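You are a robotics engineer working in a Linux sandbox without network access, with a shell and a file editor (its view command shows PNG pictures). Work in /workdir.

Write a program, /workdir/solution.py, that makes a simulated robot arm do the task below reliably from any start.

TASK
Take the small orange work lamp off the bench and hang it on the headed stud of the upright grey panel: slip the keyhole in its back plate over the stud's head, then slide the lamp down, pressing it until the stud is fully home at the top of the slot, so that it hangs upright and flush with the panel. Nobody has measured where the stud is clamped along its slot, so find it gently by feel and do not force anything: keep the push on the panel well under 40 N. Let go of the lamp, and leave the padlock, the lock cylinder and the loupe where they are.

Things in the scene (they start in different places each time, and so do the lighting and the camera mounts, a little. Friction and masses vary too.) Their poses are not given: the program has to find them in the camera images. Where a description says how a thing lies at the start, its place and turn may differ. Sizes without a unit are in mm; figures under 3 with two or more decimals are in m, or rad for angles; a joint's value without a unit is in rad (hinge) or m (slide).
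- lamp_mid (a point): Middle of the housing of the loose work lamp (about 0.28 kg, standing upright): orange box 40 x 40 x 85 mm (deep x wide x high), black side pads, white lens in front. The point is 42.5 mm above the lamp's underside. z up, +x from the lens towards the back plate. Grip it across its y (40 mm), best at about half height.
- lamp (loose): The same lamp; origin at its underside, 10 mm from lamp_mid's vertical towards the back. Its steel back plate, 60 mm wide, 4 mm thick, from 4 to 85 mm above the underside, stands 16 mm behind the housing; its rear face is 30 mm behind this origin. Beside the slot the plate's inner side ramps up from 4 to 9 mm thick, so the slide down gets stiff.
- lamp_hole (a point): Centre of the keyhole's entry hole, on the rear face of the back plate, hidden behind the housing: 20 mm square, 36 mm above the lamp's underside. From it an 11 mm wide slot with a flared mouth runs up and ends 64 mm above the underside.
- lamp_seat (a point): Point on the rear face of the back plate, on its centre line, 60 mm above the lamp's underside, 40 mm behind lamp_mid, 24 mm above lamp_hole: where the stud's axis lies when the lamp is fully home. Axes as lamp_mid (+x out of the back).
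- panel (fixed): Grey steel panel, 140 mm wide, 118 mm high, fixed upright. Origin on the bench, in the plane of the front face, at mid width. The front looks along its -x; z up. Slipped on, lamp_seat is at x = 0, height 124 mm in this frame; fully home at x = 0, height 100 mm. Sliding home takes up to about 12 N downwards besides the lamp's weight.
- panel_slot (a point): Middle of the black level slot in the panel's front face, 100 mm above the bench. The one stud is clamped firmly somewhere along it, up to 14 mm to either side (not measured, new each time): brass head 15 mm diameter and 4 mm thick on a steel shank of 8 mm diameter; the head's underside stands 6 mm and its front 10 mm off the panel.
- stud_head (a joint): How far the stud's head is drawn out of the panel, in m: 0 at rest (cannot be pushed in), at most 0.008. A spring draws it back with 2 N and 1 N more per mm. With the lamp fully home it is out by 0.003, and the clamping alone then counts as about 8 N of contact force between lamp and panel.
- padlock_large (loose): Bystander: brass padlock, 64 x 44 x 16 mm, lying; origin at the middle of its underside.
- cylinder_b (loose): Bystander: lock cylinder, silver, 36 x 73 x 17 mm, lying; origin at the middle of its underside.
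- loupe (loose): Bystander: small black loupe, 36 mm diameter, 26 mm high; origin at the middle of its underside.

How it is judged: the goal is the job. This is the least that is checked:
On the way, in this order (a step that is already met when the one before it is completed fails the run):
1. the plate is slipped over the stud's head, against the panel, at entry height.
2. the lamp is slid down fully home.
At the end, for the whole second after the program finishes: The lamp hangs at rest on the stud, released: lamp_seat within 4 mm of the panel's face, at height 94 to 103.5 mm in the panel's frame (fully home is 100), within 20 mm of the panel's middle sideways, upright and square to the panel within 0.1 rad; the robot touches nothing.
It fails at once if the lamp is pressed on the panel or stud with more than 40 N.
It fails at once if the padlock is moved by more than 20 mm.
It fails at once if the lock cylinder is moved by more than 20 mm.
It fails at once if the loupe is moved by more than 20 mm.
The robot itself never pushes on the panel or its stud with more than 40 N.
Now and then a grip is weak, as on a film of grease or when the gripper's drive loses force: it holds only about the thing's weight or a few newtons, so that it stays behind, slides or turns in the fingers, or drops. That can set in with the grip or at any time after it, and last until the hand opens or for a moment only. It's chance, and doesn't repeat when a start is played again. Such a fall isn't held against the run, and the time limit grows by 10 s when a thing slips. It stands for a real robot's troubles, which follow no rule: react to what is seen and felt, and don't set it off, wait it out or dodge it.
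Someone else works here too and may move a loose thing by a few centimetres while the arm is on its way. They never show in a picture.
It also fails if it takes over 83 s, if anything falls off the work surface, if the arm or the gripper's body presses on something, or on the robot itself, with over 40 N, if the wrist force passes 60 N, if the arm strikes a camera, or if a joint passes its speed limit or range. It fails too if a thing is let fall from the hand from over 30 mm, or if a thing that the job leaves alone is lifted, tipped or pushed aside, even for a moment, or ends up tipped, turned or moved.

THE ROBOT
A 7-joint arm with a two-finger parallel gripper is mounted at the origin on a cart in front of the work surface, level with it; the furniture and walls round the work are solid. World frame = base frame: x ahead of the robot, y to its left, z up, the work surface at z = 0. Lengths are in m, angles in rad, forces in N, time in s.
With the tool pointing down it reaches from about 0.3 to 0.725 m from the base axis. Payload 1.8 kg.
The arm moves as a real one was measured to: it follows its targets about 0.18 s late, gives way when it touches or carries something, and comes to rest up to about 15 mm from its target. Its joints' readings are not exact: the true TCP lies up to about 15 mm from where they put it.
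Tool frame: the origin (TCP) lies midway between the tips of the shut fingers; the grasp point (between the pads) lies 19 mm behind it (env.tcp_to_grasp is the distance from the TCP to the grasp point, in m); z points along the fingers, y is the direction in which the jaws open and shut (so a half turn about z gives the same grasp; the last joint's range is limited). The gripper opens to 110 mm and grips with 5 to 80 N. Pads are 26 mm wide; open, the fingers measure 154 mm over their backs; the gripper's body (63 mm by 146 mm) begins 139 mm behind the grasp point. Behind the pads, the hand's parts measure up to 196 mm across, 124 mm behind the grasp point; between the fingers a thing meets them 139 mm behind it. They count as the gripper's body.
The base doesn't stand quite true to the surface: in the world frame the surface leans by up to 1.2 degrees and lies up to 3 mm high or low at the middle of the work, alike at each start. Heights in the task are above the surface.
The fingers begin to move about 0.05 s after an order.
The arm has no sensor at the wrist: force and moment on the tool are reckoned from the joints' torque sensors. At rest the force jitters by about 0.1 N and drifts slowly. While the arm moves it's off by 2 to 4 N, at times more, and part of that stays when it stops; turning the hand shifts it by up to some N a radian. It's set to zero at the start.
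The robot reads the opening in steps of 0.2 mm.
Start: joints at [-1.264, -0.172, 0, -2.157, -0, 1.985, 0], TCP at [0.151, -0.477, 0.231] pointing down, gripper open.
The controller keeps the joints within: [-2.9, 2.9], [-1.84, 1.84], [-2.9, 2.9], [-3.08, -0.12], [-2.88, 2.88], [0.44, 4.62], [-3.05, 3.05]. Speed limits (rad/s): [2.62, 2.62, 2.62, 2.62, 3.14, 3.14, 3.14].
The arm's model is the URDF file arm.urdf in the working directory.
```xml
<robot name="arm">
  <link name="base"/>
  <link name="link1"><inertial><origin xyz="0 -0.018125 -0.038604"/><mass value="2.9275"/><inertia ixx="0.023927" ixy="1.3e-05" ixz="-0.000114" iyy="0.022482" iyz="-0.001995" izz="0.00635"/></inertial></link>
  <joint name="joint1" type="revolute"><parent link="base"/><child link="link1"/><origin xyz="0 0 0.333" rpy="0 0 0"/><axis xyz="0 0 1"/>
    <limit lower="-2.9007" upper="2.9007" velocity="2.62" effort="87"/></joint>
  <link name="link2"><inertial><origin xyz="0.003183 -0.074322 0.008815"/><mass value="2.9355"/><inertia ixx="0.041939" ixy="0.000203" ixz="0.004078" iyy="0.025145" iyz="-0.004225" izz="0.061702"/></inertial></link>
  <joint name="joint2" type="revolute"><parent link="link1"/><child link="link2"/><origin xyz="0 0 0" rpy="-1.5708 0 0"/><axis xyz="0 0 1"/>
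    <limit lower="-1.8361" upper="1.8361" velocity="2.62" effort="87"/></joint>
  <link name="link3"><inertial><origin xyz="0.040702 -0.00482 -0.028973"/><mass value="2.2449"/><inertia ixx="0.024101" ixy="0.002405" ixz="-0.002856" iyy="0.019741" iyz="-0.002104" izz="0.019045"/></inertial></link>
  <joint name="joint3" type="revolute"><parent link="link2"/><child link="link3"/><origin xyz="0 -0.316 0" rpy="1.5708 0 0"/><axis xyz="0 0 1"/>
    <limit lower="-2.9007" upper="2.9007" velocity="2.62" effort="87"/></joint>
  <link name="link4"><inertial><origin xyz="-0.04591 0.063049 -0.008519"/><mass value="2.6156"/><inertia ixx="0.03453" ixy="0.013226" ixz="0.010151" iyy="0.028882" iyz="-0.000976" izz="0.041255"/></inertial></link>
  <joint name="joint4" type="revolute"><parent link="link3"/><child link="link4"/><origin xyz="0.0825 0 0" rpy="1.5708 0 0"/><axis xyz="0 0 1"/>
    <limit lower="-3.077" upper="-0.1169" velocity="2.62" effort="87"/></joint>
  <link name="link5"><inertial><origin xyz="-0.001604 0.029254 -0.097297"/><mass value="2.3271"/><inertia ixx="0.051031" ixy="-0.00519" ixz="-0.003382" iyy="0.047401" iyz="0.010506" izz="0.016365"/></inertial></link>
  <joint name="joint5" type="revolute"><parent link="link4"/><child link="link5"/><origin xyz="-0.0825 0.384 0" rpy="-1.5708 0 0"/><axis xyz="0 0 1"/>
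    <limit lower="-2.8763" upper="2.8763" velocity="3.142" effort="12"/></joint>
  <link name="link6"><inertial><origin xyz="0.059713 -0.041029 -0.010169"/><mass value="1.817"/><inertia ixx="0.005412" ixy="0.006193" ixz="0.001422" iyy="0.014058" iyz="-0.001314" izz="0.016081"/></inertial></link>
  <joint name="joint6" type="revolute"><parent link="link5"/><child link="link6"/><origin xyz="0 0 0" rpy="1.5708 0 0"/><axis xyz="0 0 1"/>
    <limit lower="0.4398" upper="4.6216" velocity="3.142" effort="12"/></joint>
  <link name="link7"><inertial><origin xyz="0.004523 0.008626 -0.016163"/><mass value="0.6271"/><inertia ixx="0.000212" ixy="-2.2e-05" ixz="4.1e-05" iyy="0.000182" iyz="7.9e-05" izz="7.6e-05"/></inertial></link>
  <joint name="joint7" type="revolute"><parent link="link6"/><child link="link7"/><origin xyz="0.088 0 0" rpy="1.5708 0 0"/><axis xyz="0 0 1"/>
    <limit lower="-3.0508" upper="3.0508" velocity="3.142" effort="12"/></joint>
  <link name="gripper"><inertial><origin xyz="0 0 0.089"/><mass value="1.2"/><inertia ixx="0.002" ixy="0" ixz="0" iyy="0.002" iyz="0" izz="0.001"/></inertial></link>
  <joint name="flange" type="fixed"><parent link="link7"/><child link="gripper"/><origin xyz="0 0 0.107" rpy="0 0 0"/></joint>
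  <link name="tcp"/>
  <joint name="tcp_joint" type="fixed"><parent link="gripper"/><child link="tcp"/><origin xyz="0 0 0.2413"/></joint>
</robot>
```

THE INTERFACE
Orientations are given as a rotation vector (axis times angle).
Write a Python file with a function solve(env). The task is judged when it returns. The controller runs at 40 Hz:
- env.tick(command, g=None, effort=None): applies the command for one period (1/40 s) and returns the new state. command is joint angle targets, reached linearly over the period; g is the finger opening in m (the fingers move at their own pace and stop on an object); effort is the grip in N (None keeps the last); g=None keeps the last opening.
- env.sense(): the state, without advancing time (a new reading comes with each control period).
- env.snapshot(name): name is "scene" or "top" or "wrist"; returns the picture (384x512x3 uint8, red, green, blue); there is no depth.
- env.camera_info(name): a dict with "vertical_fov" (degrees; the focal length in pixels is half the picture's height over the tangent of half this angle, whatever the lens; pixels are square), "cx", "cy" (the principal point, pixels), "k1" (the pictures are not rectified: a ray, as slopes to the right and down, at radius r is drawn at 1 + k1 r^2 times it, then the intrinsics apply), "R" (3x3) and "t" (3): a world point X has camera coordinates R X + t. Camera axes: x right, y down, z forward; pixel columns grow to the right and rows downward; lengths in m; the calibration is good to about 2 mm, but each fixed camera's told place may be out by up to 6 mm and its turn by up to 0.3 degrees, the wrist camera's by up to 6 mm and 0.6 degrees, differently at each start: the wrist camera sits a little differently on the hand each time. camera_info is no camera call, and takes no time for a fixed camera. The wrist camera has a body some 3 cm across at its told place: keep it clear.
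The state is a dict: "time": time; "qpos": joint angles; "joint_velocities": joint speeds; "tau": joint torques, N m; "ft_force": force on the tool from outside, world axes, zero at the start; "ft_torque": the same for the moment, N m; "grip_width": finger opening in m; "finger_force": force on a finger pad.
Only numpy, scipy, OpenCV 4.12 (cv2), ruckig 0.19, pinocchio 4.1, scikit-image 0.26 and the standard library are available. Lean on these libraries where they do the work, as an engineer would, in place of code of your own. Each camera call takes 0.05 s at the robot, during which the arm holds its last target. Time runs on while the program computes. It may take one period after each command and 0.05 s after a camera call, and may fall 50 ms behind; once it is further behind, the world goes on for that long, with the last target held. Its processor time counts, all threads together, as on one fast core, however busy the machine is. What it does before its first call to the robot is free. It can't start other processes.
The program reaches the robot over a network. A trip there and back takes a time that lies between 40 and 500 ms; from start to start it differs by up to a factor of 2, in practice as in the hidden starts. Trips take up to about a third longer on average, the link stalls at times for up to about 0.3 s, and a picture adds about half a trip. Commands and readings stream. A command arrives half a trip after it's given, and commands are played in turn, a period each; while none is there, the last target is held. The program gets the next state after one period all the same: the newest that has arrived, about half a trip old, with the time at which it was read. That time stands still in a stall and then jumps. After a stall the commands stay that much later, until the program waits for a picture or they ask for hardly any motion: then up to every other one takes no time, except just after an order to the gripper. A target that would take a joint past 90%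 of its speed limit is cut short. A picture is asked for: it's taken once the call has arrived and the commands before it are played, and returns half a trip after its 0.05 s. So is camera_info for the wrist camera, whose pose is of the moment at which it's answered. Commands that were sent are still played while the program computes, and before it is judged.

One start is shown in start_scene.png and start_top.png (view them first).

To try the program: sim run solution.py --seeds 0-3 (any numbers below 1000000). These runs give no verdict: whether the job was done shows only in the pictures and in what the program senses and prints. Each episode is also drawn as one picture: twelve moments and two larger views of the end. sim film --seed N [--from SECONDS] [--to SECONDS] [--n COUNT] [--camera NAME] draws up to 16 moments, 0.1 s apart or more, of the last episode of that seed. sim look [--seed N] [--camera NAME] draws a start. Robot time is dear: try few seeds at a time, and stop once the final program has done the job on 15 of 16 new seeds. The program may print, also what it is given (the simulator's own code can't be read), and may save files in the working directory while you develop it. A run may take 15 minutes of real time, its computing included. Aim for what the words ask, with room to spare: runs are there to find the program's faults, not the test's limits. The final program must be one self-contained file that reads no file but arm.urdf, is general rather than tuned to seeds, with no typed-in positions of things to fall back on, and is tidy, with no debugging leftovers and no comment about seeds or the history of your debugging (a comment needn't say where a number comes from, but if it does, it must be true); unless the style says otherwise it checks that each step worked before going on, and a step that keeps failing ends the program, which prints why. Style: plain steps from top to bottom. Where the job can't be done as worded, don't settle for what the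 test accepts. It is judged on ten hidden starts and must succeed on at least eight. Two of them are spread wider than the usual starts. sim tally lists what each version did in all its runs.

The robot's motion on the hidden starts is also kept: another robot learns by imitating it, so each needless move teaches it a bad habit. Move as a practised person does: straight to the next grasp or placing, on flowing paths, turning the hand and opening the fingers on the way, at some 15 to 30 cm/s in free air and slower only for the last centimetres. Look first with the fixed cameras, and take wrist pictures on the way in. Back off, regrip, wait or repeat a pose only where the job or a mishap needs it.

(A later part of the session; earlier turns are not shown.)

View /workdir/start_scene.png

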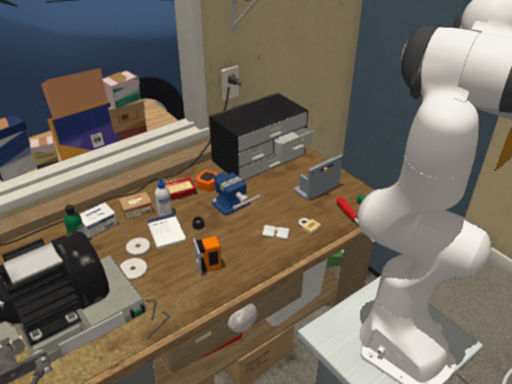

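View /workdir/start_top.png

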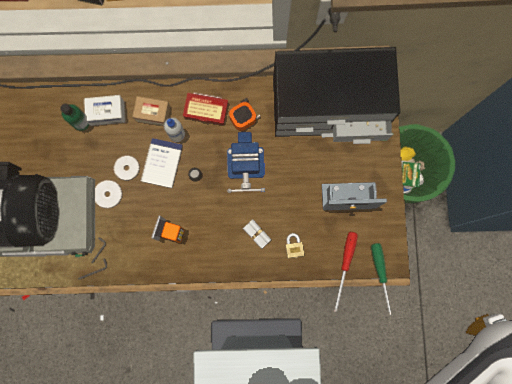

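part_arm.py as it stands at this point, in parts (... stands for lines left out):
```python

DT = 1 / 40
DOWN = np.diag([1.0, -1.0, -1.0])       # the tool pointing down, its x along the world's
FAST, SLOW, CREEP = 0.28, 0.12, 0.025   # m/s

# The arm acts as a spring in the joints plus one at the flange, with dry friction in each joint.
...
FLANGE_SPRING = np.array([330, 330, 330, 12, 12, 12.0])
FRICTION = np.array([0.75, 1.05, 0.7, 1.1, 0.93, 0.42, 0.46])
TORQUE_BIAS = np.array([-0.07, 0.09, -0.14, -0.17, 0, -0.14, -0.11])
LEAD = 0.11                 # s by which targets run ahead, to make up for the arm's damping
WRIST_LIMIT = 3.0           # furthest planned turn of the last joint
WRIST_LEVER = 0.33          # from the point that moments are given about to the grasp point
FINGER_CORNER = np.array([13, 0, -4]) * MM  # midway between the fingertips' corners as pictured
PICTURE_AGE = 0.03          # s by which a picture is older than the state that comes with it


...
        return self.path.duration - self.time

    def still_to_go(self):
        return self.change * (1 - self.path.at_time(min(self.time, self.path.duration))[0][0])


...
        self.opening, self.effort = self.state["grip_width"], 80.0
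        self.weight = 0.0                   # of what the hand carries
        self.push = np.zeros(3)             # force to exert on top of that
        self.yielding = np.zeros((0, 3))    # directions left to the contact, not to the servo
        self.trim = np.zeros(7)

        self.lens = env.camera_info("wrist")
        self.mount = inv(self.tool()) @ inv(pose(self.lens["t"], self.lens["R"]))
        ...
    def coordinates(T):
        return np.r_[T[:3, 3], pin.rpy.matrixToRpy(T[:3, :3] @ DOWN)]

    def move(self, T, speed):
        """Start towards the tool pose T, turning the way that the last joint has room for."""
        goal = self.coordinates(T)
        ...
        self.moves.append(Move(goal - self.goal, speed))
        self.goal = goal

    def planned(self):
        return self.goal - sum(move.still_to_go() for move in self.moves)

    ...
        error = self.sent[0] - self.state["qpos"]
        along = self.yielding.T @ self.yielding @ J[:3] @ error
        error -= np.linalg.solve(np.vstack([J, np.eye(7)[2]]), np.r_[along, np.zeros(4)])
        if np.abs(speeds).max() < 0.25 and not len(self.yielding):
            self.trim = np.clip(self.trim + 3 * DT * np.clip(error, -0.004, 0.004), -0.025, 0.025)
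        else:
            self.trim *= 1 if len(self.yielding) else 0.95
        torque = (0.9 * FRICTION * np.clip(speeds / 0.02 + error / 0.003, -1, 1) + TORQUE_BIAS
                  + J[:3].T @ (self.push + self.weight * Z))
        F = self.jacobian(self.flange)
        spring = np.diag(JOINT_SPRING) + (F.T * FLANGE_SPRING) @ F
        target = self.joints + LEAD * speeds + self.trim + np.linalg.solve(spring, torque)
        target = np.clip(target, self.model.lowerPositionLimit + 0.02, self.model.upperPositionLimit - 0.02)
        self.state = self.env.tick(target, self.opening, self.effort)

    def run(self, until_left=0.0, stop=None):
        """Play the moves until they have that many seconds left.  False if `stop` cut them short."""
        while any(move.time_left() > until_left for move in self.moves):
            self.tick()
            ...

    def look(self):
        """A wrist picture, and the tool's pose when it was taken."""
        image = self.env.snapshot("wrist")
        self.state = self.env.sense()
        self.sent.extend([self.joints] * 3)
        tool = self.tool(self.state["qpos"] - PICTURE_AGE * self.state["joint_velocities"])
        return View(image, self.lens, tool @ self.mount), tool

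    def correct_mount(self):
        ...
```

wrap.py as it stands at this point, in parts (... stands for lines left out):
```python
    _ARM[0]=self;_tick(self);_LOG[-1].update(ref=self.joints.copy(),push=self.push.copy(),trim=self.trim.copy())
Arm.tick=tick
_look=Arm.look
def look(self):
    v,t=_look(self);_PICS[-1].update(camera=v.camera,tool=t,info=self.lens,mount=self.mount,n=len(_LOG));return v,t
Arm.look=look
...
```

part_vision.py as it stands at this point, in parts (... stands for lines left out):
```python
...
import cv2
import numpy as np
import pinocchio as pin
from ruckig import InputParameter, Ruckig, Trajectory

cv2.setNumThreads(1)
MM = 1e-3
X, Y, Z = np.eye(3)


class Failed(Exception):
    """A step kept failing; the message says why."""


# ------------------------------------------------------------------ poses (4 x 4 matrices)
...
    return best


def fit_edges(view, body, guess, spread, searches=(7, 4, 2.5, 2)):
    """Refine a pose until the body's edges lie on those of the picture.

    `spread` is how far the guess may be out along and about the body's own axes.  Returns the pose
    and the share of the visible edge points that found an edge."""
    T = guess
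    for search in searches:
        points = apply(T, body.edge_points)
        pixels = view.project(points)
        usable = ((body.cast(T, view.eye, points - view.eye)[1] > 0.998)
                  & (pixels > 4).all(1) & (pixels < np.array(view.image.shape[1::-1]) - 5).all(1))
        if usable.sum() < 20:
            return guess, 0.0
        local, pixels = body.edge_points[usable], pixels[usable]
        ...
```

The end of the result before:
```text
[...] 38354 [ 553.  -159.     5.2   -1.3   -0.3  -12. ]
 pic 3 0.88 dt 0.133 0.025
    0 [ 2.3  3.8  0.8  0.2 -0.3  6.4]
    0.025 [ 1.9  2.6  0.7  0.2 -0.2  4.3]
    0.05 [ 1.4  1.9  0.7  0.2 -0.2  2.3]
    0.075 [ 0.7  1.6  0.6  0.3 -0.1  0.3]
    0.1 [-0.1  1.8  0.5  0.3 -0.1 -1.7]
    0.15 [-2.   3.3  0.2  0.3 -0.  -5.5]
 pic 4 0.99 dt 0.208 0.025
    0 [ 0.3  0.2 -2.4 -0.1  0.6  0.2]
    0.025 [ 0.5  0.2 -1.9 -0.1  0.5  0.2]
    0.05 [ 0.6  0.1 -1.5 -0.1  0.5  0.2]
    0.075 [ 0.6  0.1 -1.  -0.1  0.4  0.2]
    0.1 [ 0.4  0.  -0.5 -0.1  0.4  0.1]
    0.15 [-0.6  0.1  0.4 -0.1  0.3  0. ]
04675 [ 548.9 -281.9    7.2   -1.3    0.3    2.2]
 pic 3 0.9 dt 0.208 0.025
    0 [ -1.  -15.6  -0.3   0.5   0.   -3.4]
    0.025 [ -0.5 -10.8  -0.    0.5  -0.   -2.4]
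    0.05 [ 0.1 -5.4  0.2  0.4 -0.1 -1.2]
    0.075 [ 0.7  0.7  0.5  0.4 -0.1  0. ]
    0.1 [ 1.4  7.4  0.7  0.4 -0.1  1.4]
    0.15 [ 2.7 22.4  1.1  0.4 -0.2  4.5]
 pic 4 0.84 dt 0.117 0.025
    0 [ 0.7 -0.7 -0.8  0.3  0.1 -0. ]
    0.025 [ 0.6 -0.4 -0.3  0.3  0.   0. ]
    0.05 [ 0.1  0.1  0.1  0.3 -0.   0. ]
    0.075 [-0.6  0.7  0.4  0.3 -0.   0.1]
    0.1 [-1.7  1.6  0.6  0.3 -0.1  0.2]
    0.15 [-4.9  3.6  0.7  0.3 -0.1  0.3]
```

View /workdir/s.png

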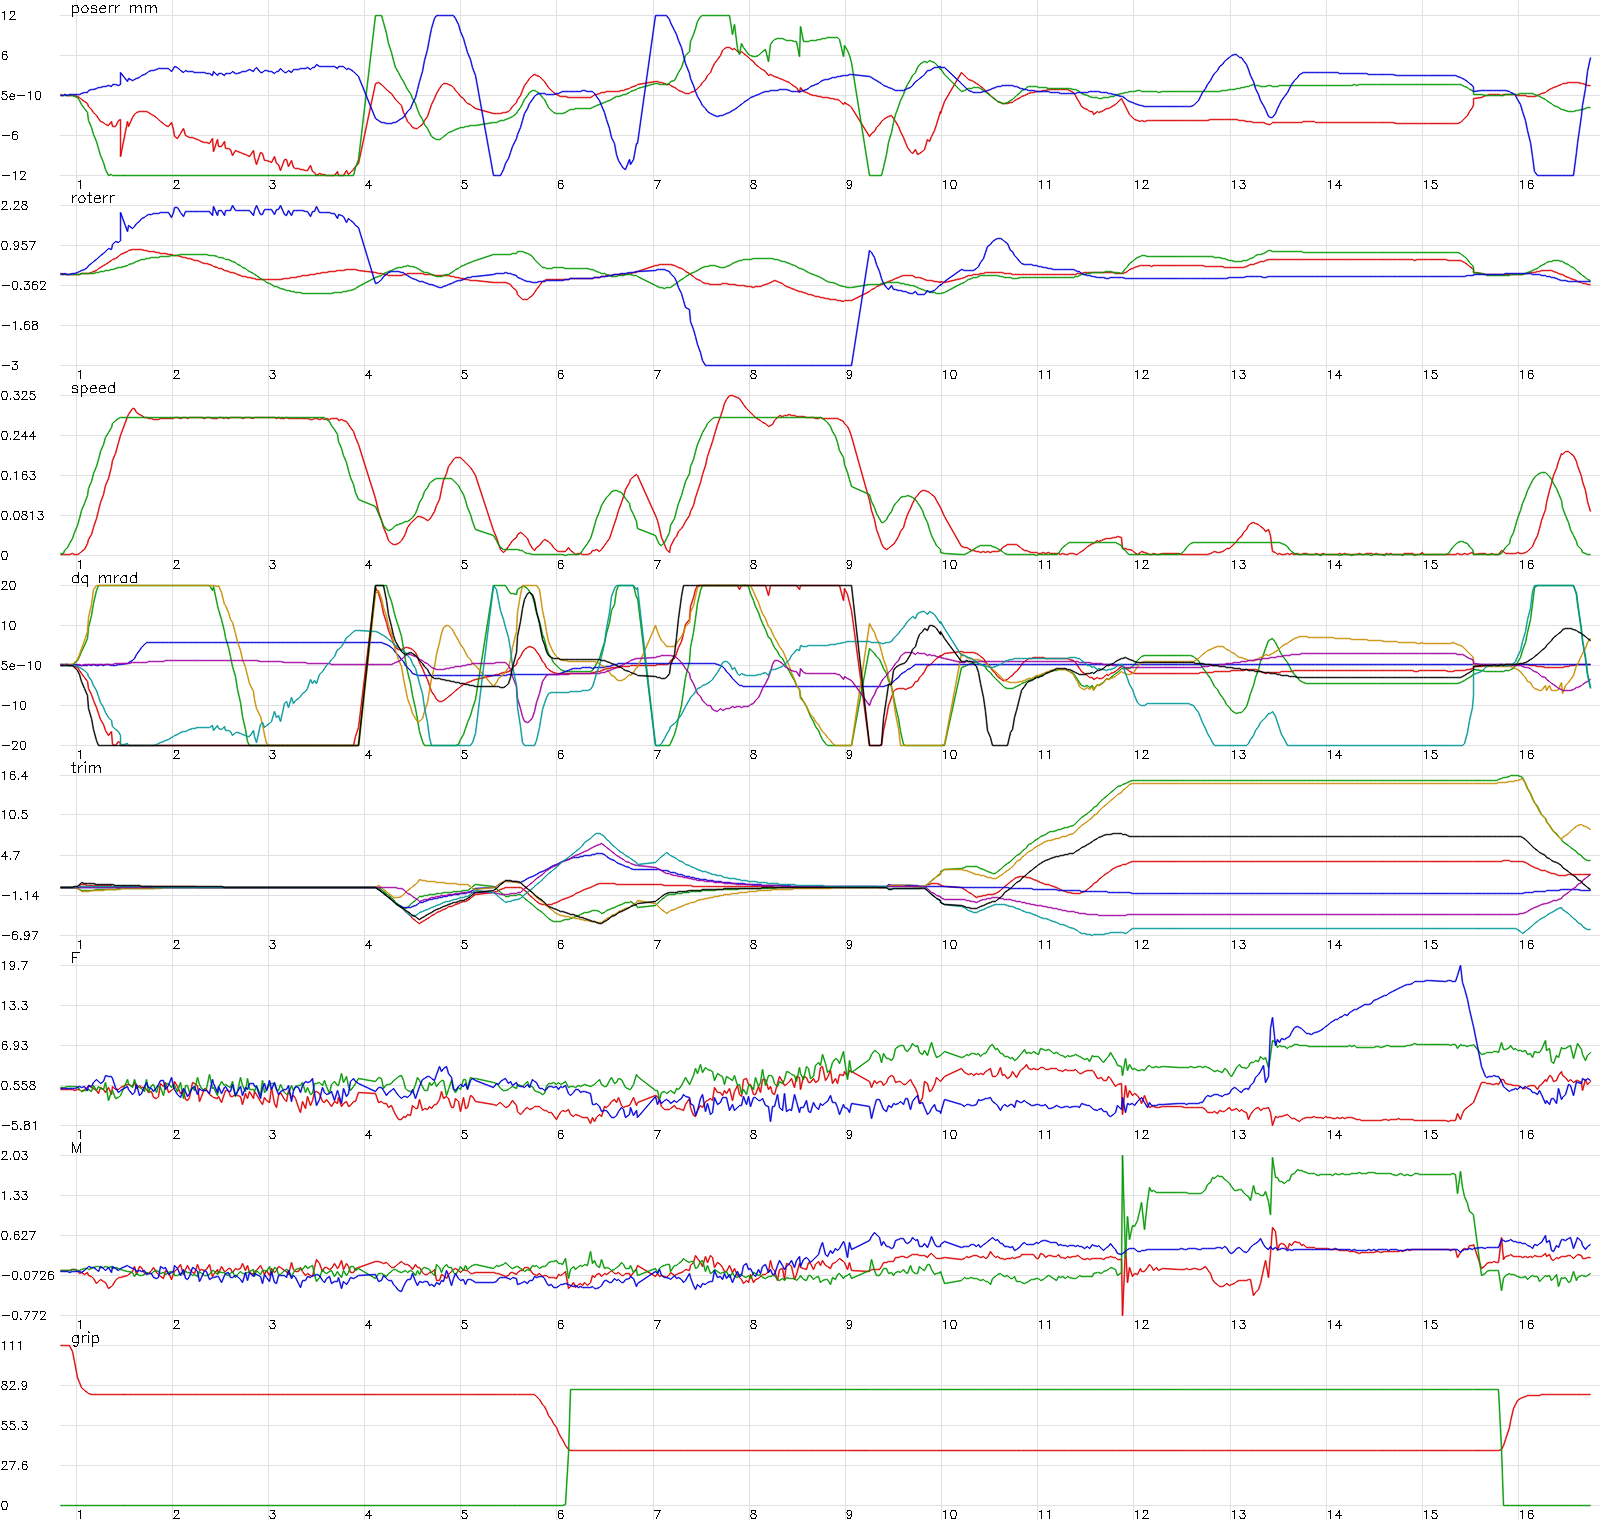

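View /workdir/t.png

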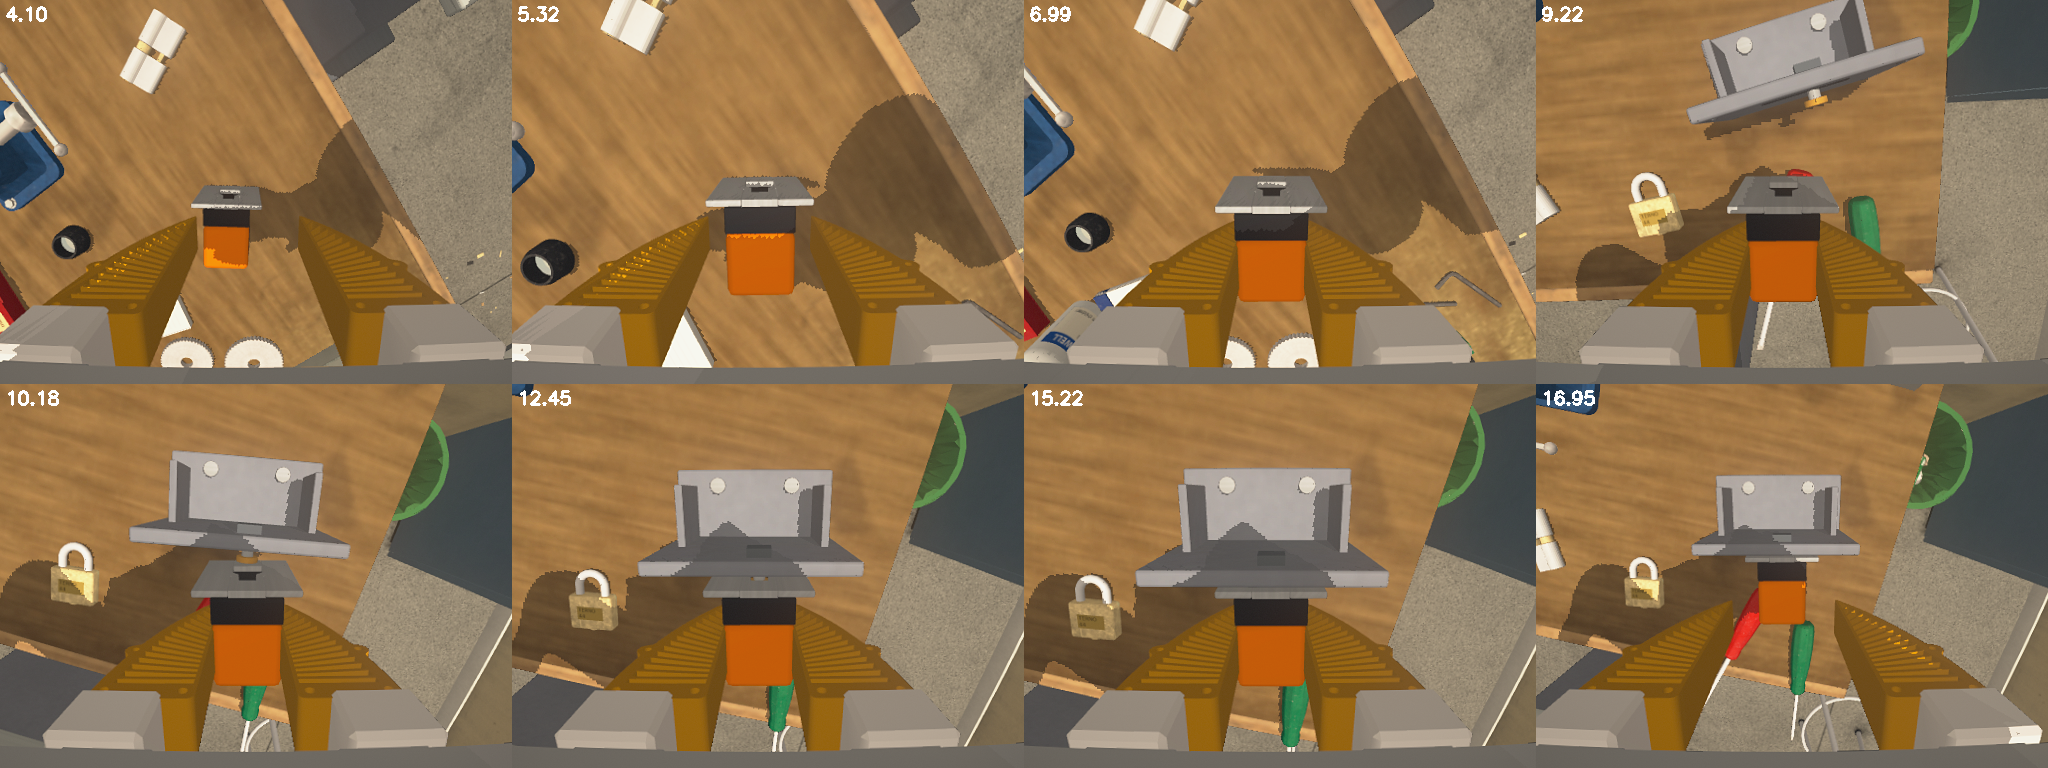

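```bash
cd /workdir; python3 - <<'E'
import re
s=open('part_arm.py').read()
def rep(a,b):
    global s
    assert s.count(a)==1,a
    s=s.replace(a,b)
rep("LEAD = 0.11 ","LEAD = 0.08 ")
rep("PICTURE_AGE = 0.03          #","PICTURE_AGE = 0.075         #")
rep("FAST, SLOW, CREEP = 0.28, 0.12, 0.025   # m/s","FAST, SLOW, CREEP = 0.28, 0.15, 0.022   # m/s")
rep("self.path.at_time(min(self.time, self.path.duration))[0][0])","self.path.at_time(np.clip(self.time, 0, self.path.duration))[0][0])")
a=s.index("    def move(self, T, speed):");b=s.index("    def planned")
s=s[:a]+'''    def move(self, T, speed, via=None):
        """Start towards the tool pose T, past the point `via` if given, turning the way that the
        last joint has room for."""
        goal = self.coordinates(T)
        azimuth = np.arctan2(goal[1], goal[0])
        goal[5] += 2 * np.pi * round((self.goal[5] - goal[5]) / (2 * np.pi))
        if abs(goal[5] - azimuth) > np.pi + (0.12 if abs(goal[5] - self.goal[5]) < 0.5 else 0):
            goal[5] -= 2 * np.pi * np.sign(goal[5] - azimuth)
        goal[5] = np.clip(goal[5], azimuth - WRIST_LIMIT, azimuth + WRIST_LIMIT)
        change = goal - self.goal
        if via is None:
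            self.moves.append(Move(change, speed))
        else:
            lengths = np.linalg.norm([via - self.goal[:3], goal[:3] - via], axis=1)
            first = Move(np.r_[via - self.goal[:3], change[3:] * lengths[0] / lengths.sum()], speed)
            second = Move(change - first.change, speed)
            second.time = min(0.0, 0.6 - first.path.duration)
            self.moves += [first, second]
        self.goal = goal

'''+s[b:]
rep('''        self.trim = np.zeros(7)
''','''        self.push_point = np.zeros(3)       # where it acts, in the tool frame
        self.trim = np.zeros(7)             # integral of the joints' errors
        self.force, self.moment = np.zeros(3), np.zeros(3)  # smoothed readings
''')
s=s.replace('''        self.yielding = np.zeros((0, 3))    # directions left to the contact, not to the servo
''','').replace('''        self.trim = np.zeros(7)             #''','''        self.yielding = np.zeros((0, 3))    # directions left to the contact, not to the servo
        self.trim = np.zeros(7)             #''')
rep('''        if np.abs(speeds).max() < 0.25 and not len(self.yielding):
            self.trim = np.clip(self.trim + 3 * DT * np.clip(error, -0.004, 0.004), -0.025, 0.025)
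        else:
            self.trim *= 1 if len(self.yielding) else 0.95
''','''        if np.abs(speeds).max() > 0.25:
            self.trim *= 0.95
        elif len(self.yielding) < 3:
            self.trim = np.clip(self.trim + 3 * DT * np.clip(error, -0.004, 0.004), -0.025, 0.025)
''')
rep('''+ J[:3].T @ (self.push + self.weight * Z))''','''+ J.T @ np.r_[self.push + self.weight * Z, np.cross(rotation @ self.push_point, self.push)])''')
rep('''self.opening, self.effort)
''','''self.opening, self.effort)
        self.force = self.force + 0.3 * (self.state["ft_force"] - self.force)
        self.moment = self.moment + 0.3 * (self.state["ft_torque"] - self.moment)
''')
rep('''        image = self.env.snapshot("wrist")
        self.state = self.env.sense()
        self.sent.extend([self.joints] * 3)
        tool = self.tool(self.state["qpos"] - PICTURE_AGE * self.state["joint_velocities"])
''','''        before, image = self.state, self.env.snapshot("wrist")
        after = self.state = self.env.sense()
        self.sent.extend([self.joints] * 4)
        times = [min(before["time"] - after["time"], -PICTURE_AGE), 0]
        path = CubicHermiteSpline(times, [before["qpos"], after["qpos"]],
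                                  [before["joint_velocities"], after["joint_velocities"]])
        tool = self.tool(path(-PICTURE_AGE))
''')
rep('''    def look(self):''','''    def relax(self):
        """Stop pushing and take the present pose as the one to keep."""
        self.halt()
        self.move(self.tool(), SLOW)
        for self.push in np.linspace(self.push, np.zeros(3), 10):
            self.tick()
        self.yielding = np.zeros((0, 3))

    def look(self):''')
open('part_arm.py','w').write(s)
s=open('part_vision.py').read()
rep("Ruckig, Trajectory\n","Ruckig, Trajectory\nfrom scipy.interpolate import CubicHermiteSpline\n")
rep("searches=(7, 4, 2.5, 2)):","hidden_by=None):")
rep("    for search in searches:","    for search in (7, 5, 3, 2, 2):")
rep('''        if usable.sum() < 20:''','''        if hidden_by is not None:
            usable &= hidden_by[0].cast(hidden_by[1], view.eye, points - view.eye)[1] > 1
        if usable.sum() < 20:''')
rep('''own axes.  Returns the pose
    and the share of the visible edge points that found an edge."""''','''own axes, `hidden_by` a
    (body, pose) that may be in the way.  Returns the pose and the share of the visible edge points
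    that found an edge."""''')
rep('''class Failed(Exception):
    """A step kept failing; the message says why."""
''','''class Mishap(Exception):
    """Something went wrong that a fresh grip can put right."""


class Failed(Exception):
    """The job cannot go on; the message says why."""
''')
open('part_vision.py','w').write(s)
E
cat > part_task.py <<'E'


# ------------------------------------------------------------------ the job

GRIP = np.array([-35, 0, -11]) * MM     # grasp point on the lamp, close to its centre of mass
LAMP_WEIGHT = 2.75
OPEN = 76 * MM
HOVER, LIFT = 90 * MM, 42 * MM          # above the grasp
ENTRY, HOME = 123.5 * MM, 100 * MM      # heights of lamp_seat on the panel
STAND_OFF, LINED_UP = 50 * MM, 19 * MM  # gaps between back plate and panel

# How far a guess may be out, along and about the thing's own axes.
STANDING = [0.01, 0.01, 0.01, 0.02, 0.02, 0.2]
IN_HAND = [0.01, 0.004, 0.01, 0.03, 0.15, 0.1]
ON_PANEL = [0.005, 0.004, 0.02, 0.01, 0.01, 0.03]


class Job:
    """The steps of the job, and what is known so far about lamp, panel and stud."""

    def __init__(self, env):
        self.env, self.arm = env, Arm(env)
        self.grasp = pose(GRIP - env.tcp_to_grasp * Z, DOWN)    # the tool in the lamp's frame
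        self.held = inv(self.grasp)                             # the lamp in the tool's frame
        self.top = self.lamp = self.panel = None
        self.stud = 0.0

    def seat(self, joints=None):
        """Where lamp_seat is in the panel's frame, if the lamp has not moved in the hand."""
        return (inv(self.panel) @ self.arm.tool(joints) @ self.held)[:3, 3]

    def tool_for(self, gap, height=ENTRY, aside=0.0):
        """The tool pose that holds the lamp square to the panel, in front of the stud."""
        return self.panel @ pose([-gap, self.stud + aside, height]) @ inv(self.held)

    def grip_is_lost(self):
        return self.arm.state["finger_force"] < 20 or self.arm.state["grip_width"] < 33 * MM

    def see_lamp_in_hand(self, view, tool, leeway):
        """Measure the lamp in the hand; a Mishap if it is more than `leeway` from where it was."""
        score, lamp = match(view, LAMP, [tool @ self.held], 0.012)
        lamp, quality = fit_edges(view, LAMP, lamp, IN_HAND, (PANEL, self.panel))
        change = inv(tool @ self.held) @ lamp
        dbg('inhand', inv(tool) @ lamp, score, quality)
        if score < 0.4 or quality < 0.6:
            raise Mishap("the lamp is not where it was gripped")
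        self.held = inv(tool) @ lamp
        if np.linalg.norm(apply(change, GRIP) - GRIP) > leeway or abs(change[0, 2]) > leeway / (50 * MM):
            raise Mishap("the lamp has slipped in the fingers")

    def see_panel(self, view):
        score, panel = match(view, PANEL, turned(self.panel, PANEL, (-4, 0, 4)), 0.04)
        panel, quality = fit_edges(view, PANEL, panel, STANDING)
        dbg('panel', panel, score, quality)
        if quality > 0.6:
            self.panel = panel
        return quality > 0.6

    def see_standing_lamp(self, view):
        """Measure the lamp about where it is thought to stand.  False if it is not seen there."""
        for angles, reach in (((-10, 0, 10), 0.07), (range(0, 360, 12), 0.1)):
            lamp = match(view, LAMP, turned(self.lamp, LAMP, angles), reach)[1]
            score, lamp = match(view, LAMP, turned(lamp, LAMP, (-5, 0, 5)), 0.01)
            lamp, quality = fit_edges(view, LAMP, lamp, STANDING)
            dbg('lamp', lamp, score, quality)
            if score > 0.45 and quality > 0.65:
                self.lamp = lamp
                return True
        return False

    # -- steps

    def survey(self):
        """Find lamp and panel roughly with the fixed cameras."""
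        self.top, scene = (View(self.env.snapshot(name), self.env.camera_info(name)) for name in ("top", "scene"))
        self.arm.correct_mount()
        self.lamp = find_on_bench(self.top, scene, LAMP, ORANGE, SEAT_HEIGHT)
        self.panel = find_on_bench(self.top, scene, PANEL, GREY, 0)
        dbg('rough', self.lamp, self.panel)
        if self.lamp is None or self.panel is None:
            raise Failed(f"the fixed cameras do not show the {'lamp' if self.lamp is None else 'panel'}")

    def reach_round_lamp(self):
        """Go over the lamp, look, and lower the open fingers on both sides of it."""
        arm = self.arm
        arm.opening = OPEN
        arm.move(shifted(self.lamp @ self.grasp, HOVER * Z), FAST)
        arm.run(0.25)
        if not self.see_standing_lamp(arm.look()[0]):
            raise Mishap("the lamp is not standing where it was")
        arm.move(shifted(self.lamp @ self.grasp, HOVER * Z), FAST)
        arm.run(0.4)
        arm.move(self.lamp @ self.grasp, SLOW)
        free = arm.force[2]
        if not arm.run(0.15, stop=lambda: arm.force[2] - free > 8):
            raise Mishap("a finger met something on the way down")

    def grip_lamp(self):
        """Check that the lamp is between the fingers, centre them and shut them."""
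        arm = self.arm
        view, tool = arm.look()
        seen = self.see_standing_lamp(view)
        off = inv(self.lamp @ self.grasp) @ tool
        if not seen or abs(off[0, 3]) > 25 * MM or abs(off[1, 3]) > 14 * MM or off[0, 0] < 0.9:
            raise Mishap("the lamp is not between the fingers")
        arm.move(self.lamp @ self.grasp, SLOW)
        arm.run(0.2)
        self.shut_fingers()
        self.held = inv(arm.tool()) @ self.lamp
        self.held = self.held if abs(self.held[1, 0]) < 0.02 else inv(self.grasp)
        dbg('closed', self.held, arm.state['finger_force'], arm.state['grip_width'] * 1e3)
        if self.grip_is_lost():
            raise Mishap("the fingers did not get a firm grip")

    def shut_fingers(self):
        self.arm.set_opening(34 * MM, 0.35)
        self.arm.opening = 0.0
        self.arm.wait(0.9, until=lambda: self.arm.state["finger_force"] > 60)

    def lift_lamp(self):
        """Lift it clear of the things on the bench and check that it came along."""
        arm = self.arm
        arm.weight = LAMP_WEIGHT
        arm.move(shifted(self.lamp @ self.grasp, LIFT * Z), SLOW)
        if not arm.run(0.15, stop=self.grip_is_lost):
            raise Mishap("the grip gave way on lifting")
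        self.see_lamp_in_hand(*arm.look(), leeway=6 * MM)

    def way_round_panel(self, goal):
        """A point to pass if the straight way to `goal` would cut the panel's corner, else None."""
        start, end = apply(inv(self.panel), np.array([self.arm.goal[:3], goal[:3, 3]]))
        if abs(start[1]) < 0.14 or abs(start[1] - end[1]) < 0.14:
            return None
        corner = end + (start - end) * (np.sign(start[1]) * 0.12 - end[1]) / (start[1] - end[1])
        return apply(self.panel, np.array([-0.085, corner[1], end[2]])) if corner[0] > -0.075 else None

    def carry_to_panel(self):
        """Carry the lamp in front of the panel, and find the stud on the way in."""
        arm = self.arm
        goal = self.tool_for(STAND_OFF)
        arm.move(goal, FAST, self.way_round_panel(goal))
        if not arm.run(0.25, stop=self.grip_is_lost):
            raise Mishap("the grip gave way on the way to the panel")
        for _ in range(3):
            view, tool = arm.look()
            self.see_lamp_in_hand(view, tool, leeway=3.5 * MM)
            if self.see_panel(view):
                self.stud, clearness = find_stud(view, self.panel)
                dbg('stud', self.stud * 1e3, clearness)
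                return
            arm.wait(0.4)
        raise Failed("the wrist camera does not show the panel")

    def line_up(self):
        """Bring the keyhole just in front of the stud's head."""
        arm = self.arm
        arm.move(self.tool_for(LINED_UP), SLOW)
        if not arm.run(stop=self.grip_is_lost):
            raise Mishap("the grip gave way in front of the panel")
        view, tool = arm.look()
        self.see_panel(view)
        self.see_lamp_in_hand(view, tool, leeway=3.5 * MM)
        dbg('stud2', find_stud(view, self.panel)[0] * 1e3, self.seat() * 1e3)
        arm.move(self.tool_for(LINED_UP - 2 * MM), SLOW)
        arm.wait(1.5, until=lambda: np.linalg.norm(self.seat()[1:] - [self.stud, ENTRY]) < 1.2 * MM)
        dbg('lined', self.seat() * 1e3)

    def slip_on(self, sweep):
        """Press the plate lightly towards the panel.  If it rests on the stud's head, feel for the
        hole up to `sweep` to each side.  True once the plate lies against the panel."""
        arm, inwards = self.arm, self.panel[:3, 0]
        across, free = self.panel[:3, 1], arm.moment
        touching = lambda: (arm.moment - free) @ across / WRIST_LEVER > 2.5
        dropped_in = lambda: self.seat()[0] > -6.5 * MM
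        arm.move(self.tool_for(-4 * MM), CREEP)
        arm.run(stop=touching)
        arm.yielding, arm.push, arm.push_point = inwards[None], 2 * inwards, self.held[:3, 3]
        dbg('touch', self.seat() * 1e3, (arm.moment - free) @ across / WRIST_LEVER)
        if not dropped_in():
            arm.push = 3.5 * inwards
            rows = [(0, -3.5), (0, 3.5), (1, 3.5), (1, 0), (-1, 0), (-1, -3.5), (1, -3.5), (1, -7), (-1, -7),
                    (-1, 3.5), (1, 3.5)]
            for side, rise in rows:
                arm.move(self.tool_for(6 * MM, ENTRY + rise * MM, side * sweep), CREEP / 2)
                if not arm.run(stop=lambda: dropped_in() or self.grip_is_lost()):
                    break
            dbg('felt', self.seat() * 1e3)
            if not dropped_in():
                return False
            _, self.stud, height = self.seat()
            arm.push = 2 * inwards
            arm.move(self.tool_for(-2 * MM, height), CREEP)
            arm.run()
        flush = arm.wait(1.0, until=lambda: self.seat()[0] > -2.5 * MM)
        dbg('on', self.seat() * 1e3, flush)
        return flush

    def press_down(self):
        """Slide down along the panel, pressing harder as it gets stiff, until the slot's end is
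        felt.  True if it was."""
        arm, up = self.arm, self.panel[:3, 2]
        arm.yielding, arm.push_point = np.eye(3), self.held[:3, 3]
        free, press, heights = arm.force @ up, 0.0, deque([np.inf], maxlen=7)
        arm.move(self.tool_for(-2 * MM, HOME - 5 * MM), 1.3 * CREEP)
        for _ in range(round(4 / DT)):
            heights.append(self.seat()[2])
            felt, still = arm.force @ up - free, heights[0] - heights[-1] < 0.4 * MM
            enough = 17 if heights[-1] < HOME + 2.5 * MM else 20
            if (felt > enough - 1 and still) or heights[-1] < HOME - 5 * MM:
                break
            if felt < enough - 2.5 or still:
                behind = heights[-1] - self.seat(arm.sent[0])[2]
                press = min(press + 18 * DT * ramp(behind, 0, 3 * MM), 22)
            arm.push = self.panel[:3, :3] @ [2 - 2 * ramp(press, 4, 12), 0, -press]
            arm.tick()
        dbg('pressed', self.seat() * 1e3, felt, press, still)
        return felt > 15 and still

    def see_lamp_on_panel(self):
        """Measure lamp and panel in one picture; returns lamp_seat in the panel's frame, or None."""
        view, tool = self.arm.look()
        self.see_panel(view)
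        fits = []
        for height in (HOME, HOME + 12 * MM, HOME + 24 * MM):
            guess = match(view, LAMP, [self.panel @ pose([0, self.stud, height])], 0.008)[1]
            fits.append(fit_edges(view, LAMP, guess, ON_PANEL, (PANEL, self.panel)))
            if fits[-1][1] > 0.85:
                break
        lamp, quality = max(fits, key=lambda fit: fit[1])
        dbg('onpanel', inv(self.panel) @ lamp, [round(float(f[1]), 2) for f in fits])
        if quality < 0.55:
            return None
        self.lamp, self.held = lamp, inv(tool) @ lamp
        return (inv(self.panel) @ lamp)[:3, 3]

    def slide_home(self):
        """Slide the lamp fully home, with a fresh grip if the fingers slide instead of the lamp.
        False if the stud never entered the slot."""
        arm = self.arm
        for _ in range(4):
            at_end = self.press_down()
            arm.relax()
            seat = self.see_lamp_on_panel()
            if seat is None:
                raise Mishap("the lamp is not seen on the panel")
            if at_end and seat[2] < HOME + 3.5 * MM:
                return True
            if seat[2] > HOME + 17 * MM:
                return False
            print("the lamp is not home yet: taking a fresh grip")
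            arm.weight = 0.0
            arm.set_opening(56 * MM, 0.2)
            arm.move(self.lamp @ self.grasp, SLOW)
            arm.run()
            self.shut_fingers()
            self.held, arm.weight = inv(arm.tool()) @ self.lamp, LAMP_WEIGHT
        raise Failed("the lamp does not slide fully home")

    def back_off(self):
        """Take the lamp off the stud's head again."""
        arm = self.arm
        arm.relax()
        arm.move(self.tool_for(-self.seat()[0]), CREEP)
        arm.run()
        arm.move(self.tool_for(LINED_UP), CREEP)
        arm.run()

    def hang_lamp(self):
        for sweep in (4 * MM, 8 * MM, 16 * MM):
            self.line_up()
            if self.slip_on(sweep) and self.slide_home():
                return
            print("the stud did not go into the keyhole: looking again")
            self.back_off()
            self.carry_to_panel()
        raise Failed("the stud does not go into the keyhole")

    def let_go(self):
        """Open, withdraw upwards and check that the lamp hangs where it should."""
        arm = self.arm
        arm.weight = 0.0
        arm.set_opening(OPEN, 0.25)
        arm.move(shifted(arm.tool(), 70 * MM * Z), SLOW)
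        arm.run()
        arm.wait(0.2)
        seat = self.see_lamp_on_panel()
        if seat is None or abs(seat[0]) > 4 * MM or abs(seat[2] - HOME) > 6 * MM:
            raise Mishap("the lamp does not hang on the stud")

    def recover(self):
        self.arm.wait(1.0)
        self.arm.look()
        raise Failed("no recovery yet")


def solve(env):
    job = Job(env)
    try:
        job.survey()
        round_lamp = False
        for _ in range(6):
            try:
                if not round_lamp:
                    job.reach_round_lamp()
                job.grip_lamp()
                job.lift_lamp()
                job.carry_to_panel()
                job.hang_lamp()
                job.let_go()
                print("the lamp hangs on the stud")
                return
            except Mishap as mishap:
                print(f"{mishap}: recovering")
                round_lamp = job.recover()
        raise Failed("too many mishaps")
    except Failed as failure:
        print(f"stopped: {failure}")
E
cat > go.sh <<'E'
cd /workdir; cat part_vision.py part_arm.py part_task.py wrap.py $2 > dev.py; sim run dev.py --seeds $1 | grep -v 'drawn, picture\|printed:'
E
bash go.sh 0-5
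```

```text
seed 0: ran (17.55 s, 0.31 s of it while the program computed)
  peaks (forces smoothed over 0.04 s; joint_speed as a share of its limit): {'wrist_N': 15.83, 'joint_speed': 0.36}
    key 03745
    0.00 rough [ 443.4  340.8   60.     0.     0.  -174. ] [ 568.6 -203.3   -0.     0.     0.   -12. ]
    4.58 lamp [ 448.8  338.8   61.4    0.8    0.2 -173. ] 0.83 0.99
    5.67 lamp [ 447.4  339.7   60.5    0.8    0.3 -172.7] 0.81 0.97
    6.25 closed [ 35.7  -0.6 -29.4   0.1   0.1   0.1] 79.94 37.71
    7.03 inhand [ 36.    0.4 -30.    0.4  -0.1  -0.6] 0.83 0.95
    9.88 inhand [ 35.9   0.5 -30.2   0.4  -0.2  -0.6] 0.93 0.98
    9.88 panel [ 573.2 -209.6    7.2   -0.6   -0.2  -13.9] 0.90 0.96
    9.88 stud 8.75 66.36
    10.79 panel [ 572.9 -210.2    7.1   -0.7   -0.2  -13.8] 0.98 0.81
    10.79 inhand [ 35.9   0.5 -30.2   0.4  -0.2  -0.5] 0.93 0.97
    10.79 stud2 8.75 [-17.9  12.1 125.8]
    11.28 lined [-16.4   9.7 124.1]
    12.44 touch [ -0.9   8.5 121. ] 2.38
    12.44 on [ -0.9   8.5 121. ] True
    14.29 pressed [-1.7  9.7 96.4] 16.15 15.04 True
    14.70 panel [ 571.9 -210.     6.4   -0.7   -0.1  -13.8] 0.93 0.75
    14.70 onpanel [-0.6  9.6 98.5 -0.  -0.2 -0. ] [0.96]
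    16.22 panel [ 572.4 -210.2    6.4   -0.5   -0.2  -13.9] 0.93 0.77
    16.22 onpanel [-0.4  9.9 98.8 -0.  -0.2 -0. ] [0.99]
    the lamp hangs on the stud
seed 1: ran (16.41 s, 0.31 s of it while the program computed)
  peaks (forces smoothed over 0.04 s; joint_speed as a share of its limit): {'wrist_N': 15.34, 'joint_speed': 0.55}
    key 61445
    0.00 rough [ 447.2  187.4   60.     0.     0.  -126. ] [ 503.  -251.5   -0.     0.    -0.    12. ]
    4.17 lamp [ 463.9  180.5   61.2    0.5   -0.1 -126.1] 0.87 0.98
    5.44 lamp [ 461.5  178.3   61.9    0.6   -0.1 -125.6] 0.91 0.99
    6.09 closed [ 34.5   0.2 -29.5  -0.   -0.1  -0.2] 79.99 37.71
    6.88 inhand [ 34.6   0.2 -29.    0.1  -0.2  -0.2] 0.88 1.00
    9.31 inhand [ 34.5   0.2 -29.4   0.1  -0.2  -0.1] 0.84 0.97
    9.31 panel [ 511.3 -270.     6.9   -0.8    0.4   13.4] 0.91 0.96
    9.31 stud -5.25 69.03
    10.27 panel [ 510.1 -270.7    6.3   -0.9    0.5   12.9] 0.93 0.91
    10.27 inhand [ 34.5   0.1 -29.2   0.1  -0.2  -0.2] 0.90 0.96
    10.27 stud2 -5.00 [-16.1  -3.9 125.6]
    10.57 lined [-16.8  -4.2 124. ]
    11.67 touch [ -0.7  -3.6 122.2] 2.58
    11.67 on [ -0.7  -3.6 122.2] True
    13.14 pressed [-1.  -3.2 98. ] 16.01 13.96 True
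    13.54 panel [ 509.5 -270.3    6.4   -0.8    0.6   12.8] 0.92 0.88
    13.54 onpanel [-0.7 -3.7 98.3 -0.  -0.2  0.1] [0.94]
    15.07 panel [ 509.5 -271.4    6.1   -1.     0.6   12.8] 0.91 0.88
    15.07 onpanel [ -0.1  -3.9 100.2   0.   -0.2  -0. ] [0.99]
    the lamp hangs on the stud
seed 2: ran (15.92 s, 0.31 s of it while the program computed)
  peaks (forces smoothed over 0.04 s; joint_speed as a share of its limit): {'wrist_N': 16.01, 'joint_speed': 0.55}; upsets: ['lamp was moved 19 mm at 3.4 s']
    key 38354
    0.00 rough [ 461.2  183.    60.     0.     0.  -147. ] [ 553.3 -147.4   -0.     0.     0.   -12. ]
    4.03 lamp [ 483.1  172.4   61.     0.4   -0.1 -147.1] 0.87 1.00
    5.33 lamp [ 481.3  170.6   60.8    0.4   -0.1 -146.8] 0.88 1.00
    5.91 closed [ 34.8   0.1 -29.8   0.   -0.1  -0.2] 79.96 37.71
    6.67 inhand [ 34.9  -0.  -29.9  -0.1  -0.1  -0. ] 0.85 0.99
    8.78 inhand [ 34.7   0.  -29.7  -0.2  -0.2  -0. ] 0.92 0.99
    8.78 panel [ 553.2 -157.7    6.    -1.    -0.2  -11.8] 0.91 0.88
    8.78 stud 3.00 60.70
    9.62 panel [ 552.3 -158.9    5.1   -1.3   -0.3  -12. ] 0.97 0.94
    9.62 inhand [ 34.7   0.  -29.6  -0.2  -0.3  -0. ] 0.93 0.99
    9.62 stud2 2.75 [-17.4   4.5 125.8]
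    9.96 lined [-17.8   4.1 123.8]
    11.11 touch [ -0.4   1.9 121.4] 1.49
    11.11 on [ -0.4   1.9 121.4] True
    12.63 pressed [-1.   3.6 96.9] 16.23 14.35 True
    13.09 panel [ 551.9 -158.7    4.8   -1.4   -0.2  -12. ] 0.92 0.94
    13.09 onpanel [-0.7  3.3 98.5 -0.  -0.1 -0.1] [0.93]
    14.60 panel [ 552.3 -159.5    4.2   -1.1   -0.2  -12.1] 0.91 0.95
    14.60 onpanel [ -0.1   3.7 100.    0.   -0.2  -0.1] [0.99]
    the lamp hangs on the stud
seed 3: ran (17.24 s, 0.31 s of it while the program computed)
  peaks (forces smoothed over 0.04 s; joint_speed as a share of its limit): {'wrist_N': 16.11, 'joint_speed': 0.37}; upsets: ['lamp was moved 25 mm at 3.3 s']
    key 04675
    0.00 rough [ 428.6  259.4   60.     0.     0.  -150. ] [ 544.3 -276.4   -0.     0.    -0.     3. ]
    4.30 lamp [ 426.   283.8   62.6    0.7    0.1 -152.4] 0.76 0.91
    5.61 lamp [ 425.   285.6   62.2    0.6    0.2 -151.6] 0.93 0.99
    6.21 closed [ 35.    0.  -29.9   0.   -0.    0. ] 79.11 38.15
    6.96 inhand [ 35.7  -0.9 -28.8   0.3   0.   -1.9] 0.85 0.98
    9.88 inhand [ 35.5  -0.9 -28.8   0.3   0.   -1.8] 0.92 0.99
    9.88 panel [ 549.3 -281.2    7.7   -0.9    0.2    2.2] 0.89 0.88
    9.88 stud -11.75 83.02
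    10.78 panel [ 548.6 -281.7    7.3   -0.9    0.3    2.2] 0.95 0.81
    10.78 inhand [ 35.5  -0.8 -28.8   0.3   0.   -1.8] 0.94 0.98
    10.78 stud2 -11.25 [-17.5  -9.1 124.2]
    11.26 lined [-17.  -10.6 123.3]
    12.41 touch [ -0.7  -9.4 120.9] 2.06
    12.41 on [ -0.7  -9.4 120.9] True
    13.98 pressed [-1.3 -9.1 97.1] 16.24 15.87 True
    14.43 panel [ 547.9 -281.3    7.1   -1.     0.4    2.2] 0.91 0.73
    14.43 onpanel [ -0.7 -10.   98.3   0.   -0.2  -0. ] [0.96]
    15.92 panel [ 548.  -282.2    6.7   -1.1    0.4    2.2] 0.93 0.69
    15.92 onpanel [ -0.2 -10.1  99.9   0.   -0.2   0.1] [0.98]
    the lamp hangs on the stud
seed 4: ran (16.8 s, 0.33 s of it while the program computed)
  peaks (forces smoothed over 0.04 s; joint_speed as a share of its limit): {'wrist_N': 15.75, 'joint_speed': 0.36}
    key 32738
    0.00 rough [399.8 287.9  60.    0.   -0.   72. ] [ 523.8 -276.4   -0.     0.     0.   -12. ]
    4.21 lamp [416.7 301.2  54.6   0.2   0.7  75.3] 0.78 0.97
    5.50 lamp [412.8 284.4  61.8  -0.    0.2  72.5] 0.88 0.98
    6.38 closed [ 37.2  -1.5 -28.5   0.1   0.   -0.2] 79.84 37.71
    7.13 inhand [ 37.5  -0.6 -26.6   0.1   0.   -0.9] 0.84 0.97
    9.52 inhand [ 37.5  -0.6 -26.6  -0.    0.   -0.9] 0.90 0.97
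    9.52 panel [ 536.6 -286.7    5.9   -1.1   -0.2  -12. ] 0.81 0.96
    9.52 stud 3.00 78.07
    10.44 panel [ 535.7 -285.7    5.5   -1.2   -0.1  -11.9] 0.88 0.92
    10.44 inhand [ 37.5  -0.7 -26.8  -0.    0.   -1. ] 0.91 0.93
    10.44 stud2 3.00 [-17.2   4.8 123.8]
    10.74 lined [-17.7   3.7 122.6]
    11.90 touch [ -0.5   3.6 121.8] 1.24
    11.90 on [ -0.5   3.6 121.8] True
    13.59 pressed [-1.4  4.6 97.1] 16.12 15.66 True
    13.97 panel [ 534.8 -285.5    5.2   -1.2    0.1  -11.8] 0.90 0.97
    13.97 onpanel [-0.6  4.3 98.5  0.  -0.3 -0.1] [0.93]
    15.47 panel [ 535.  -286.1    5.6   -1.     0.1  -11.9] 0.91 0.93
    15.47 onpanel [-0.3  4.6 99.  -0.  -0.2  0. ] [0.97]
    the lamp hangs on the stud
seed 5: ran (15.82 s, 0.3 s of it while the program computed)
  peaks (forces smoothed over 0.04 s; joint_speed as a share of its limit): {'wrist_N': 16.91, 'joint_speed': 0.36}
    key 98820
    0.00 rough [377.  301.4  60.    0.   -0.  126. ] [ 413.8 -120.8   -0.     0.     0.    -6. ]
    4.26 lamp [385.6 301.2  61.5   0.2   0.2 126.5] 0.85 0.93
    5.42 lamp [384.7 301.4  61.1   0.1   0.2 126.4] 0.85 0.96
    5.99 closed [ 35.   -0.3 -30.1   0.   -0.    0.2] 79.98 37.71
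    6.78 inhand [ 35.3   0.3 -30.2  -0.   -0.1   0. ] 0.89 0.97
    9.03 inhand [ 35.3   0.5 -30.5   0.   -0.1   0.2] 0.85 0.98
    9.03 panel [ 422.4 -129.8    7.2   -0.8   -0.3   -6.5] 0.88 0.89
    9.03 stud -12.75 93.45
    9.98 panel [ 422.  -130.2    6.1   -0.7   -0.2   -6.6] 0.95 0.88
    9.98 inhand [ 35.3   0.4 -30.4  -0.   -0.1   0.1] 0.83 0.97
    9.98 stud2 -12.50 [-16.4 -12.9 125.8]
    10.10 lined [-16.5 -12.9 124.6]
    11.03 touch [ -0.6 -12.7 124.8] 3.05
    11.03 on [ -0.6 -12.7 124.8] True
    12.55 pressed [ -1.1 -11.7  97.8] 16.00 13.58 True
    12.96 panel [ 421.4 -130.     6.1   -0.8   -0.1   -6.6] 0.95 0.87
    12.96 onpanel [ -0.7 -12.2  98.3  -0.   -0.2   0.1] [0.98]
    14.49 panel [ 421.4 -130.8    5.7   -0.9   -0.1   -6.6] 0.91 0.90
    14.49 onpanel [ -0.  -12.4 100.6  -0.   -0.1   0.1] [0.97]
    the lamp hangs on the stud
6 run
```

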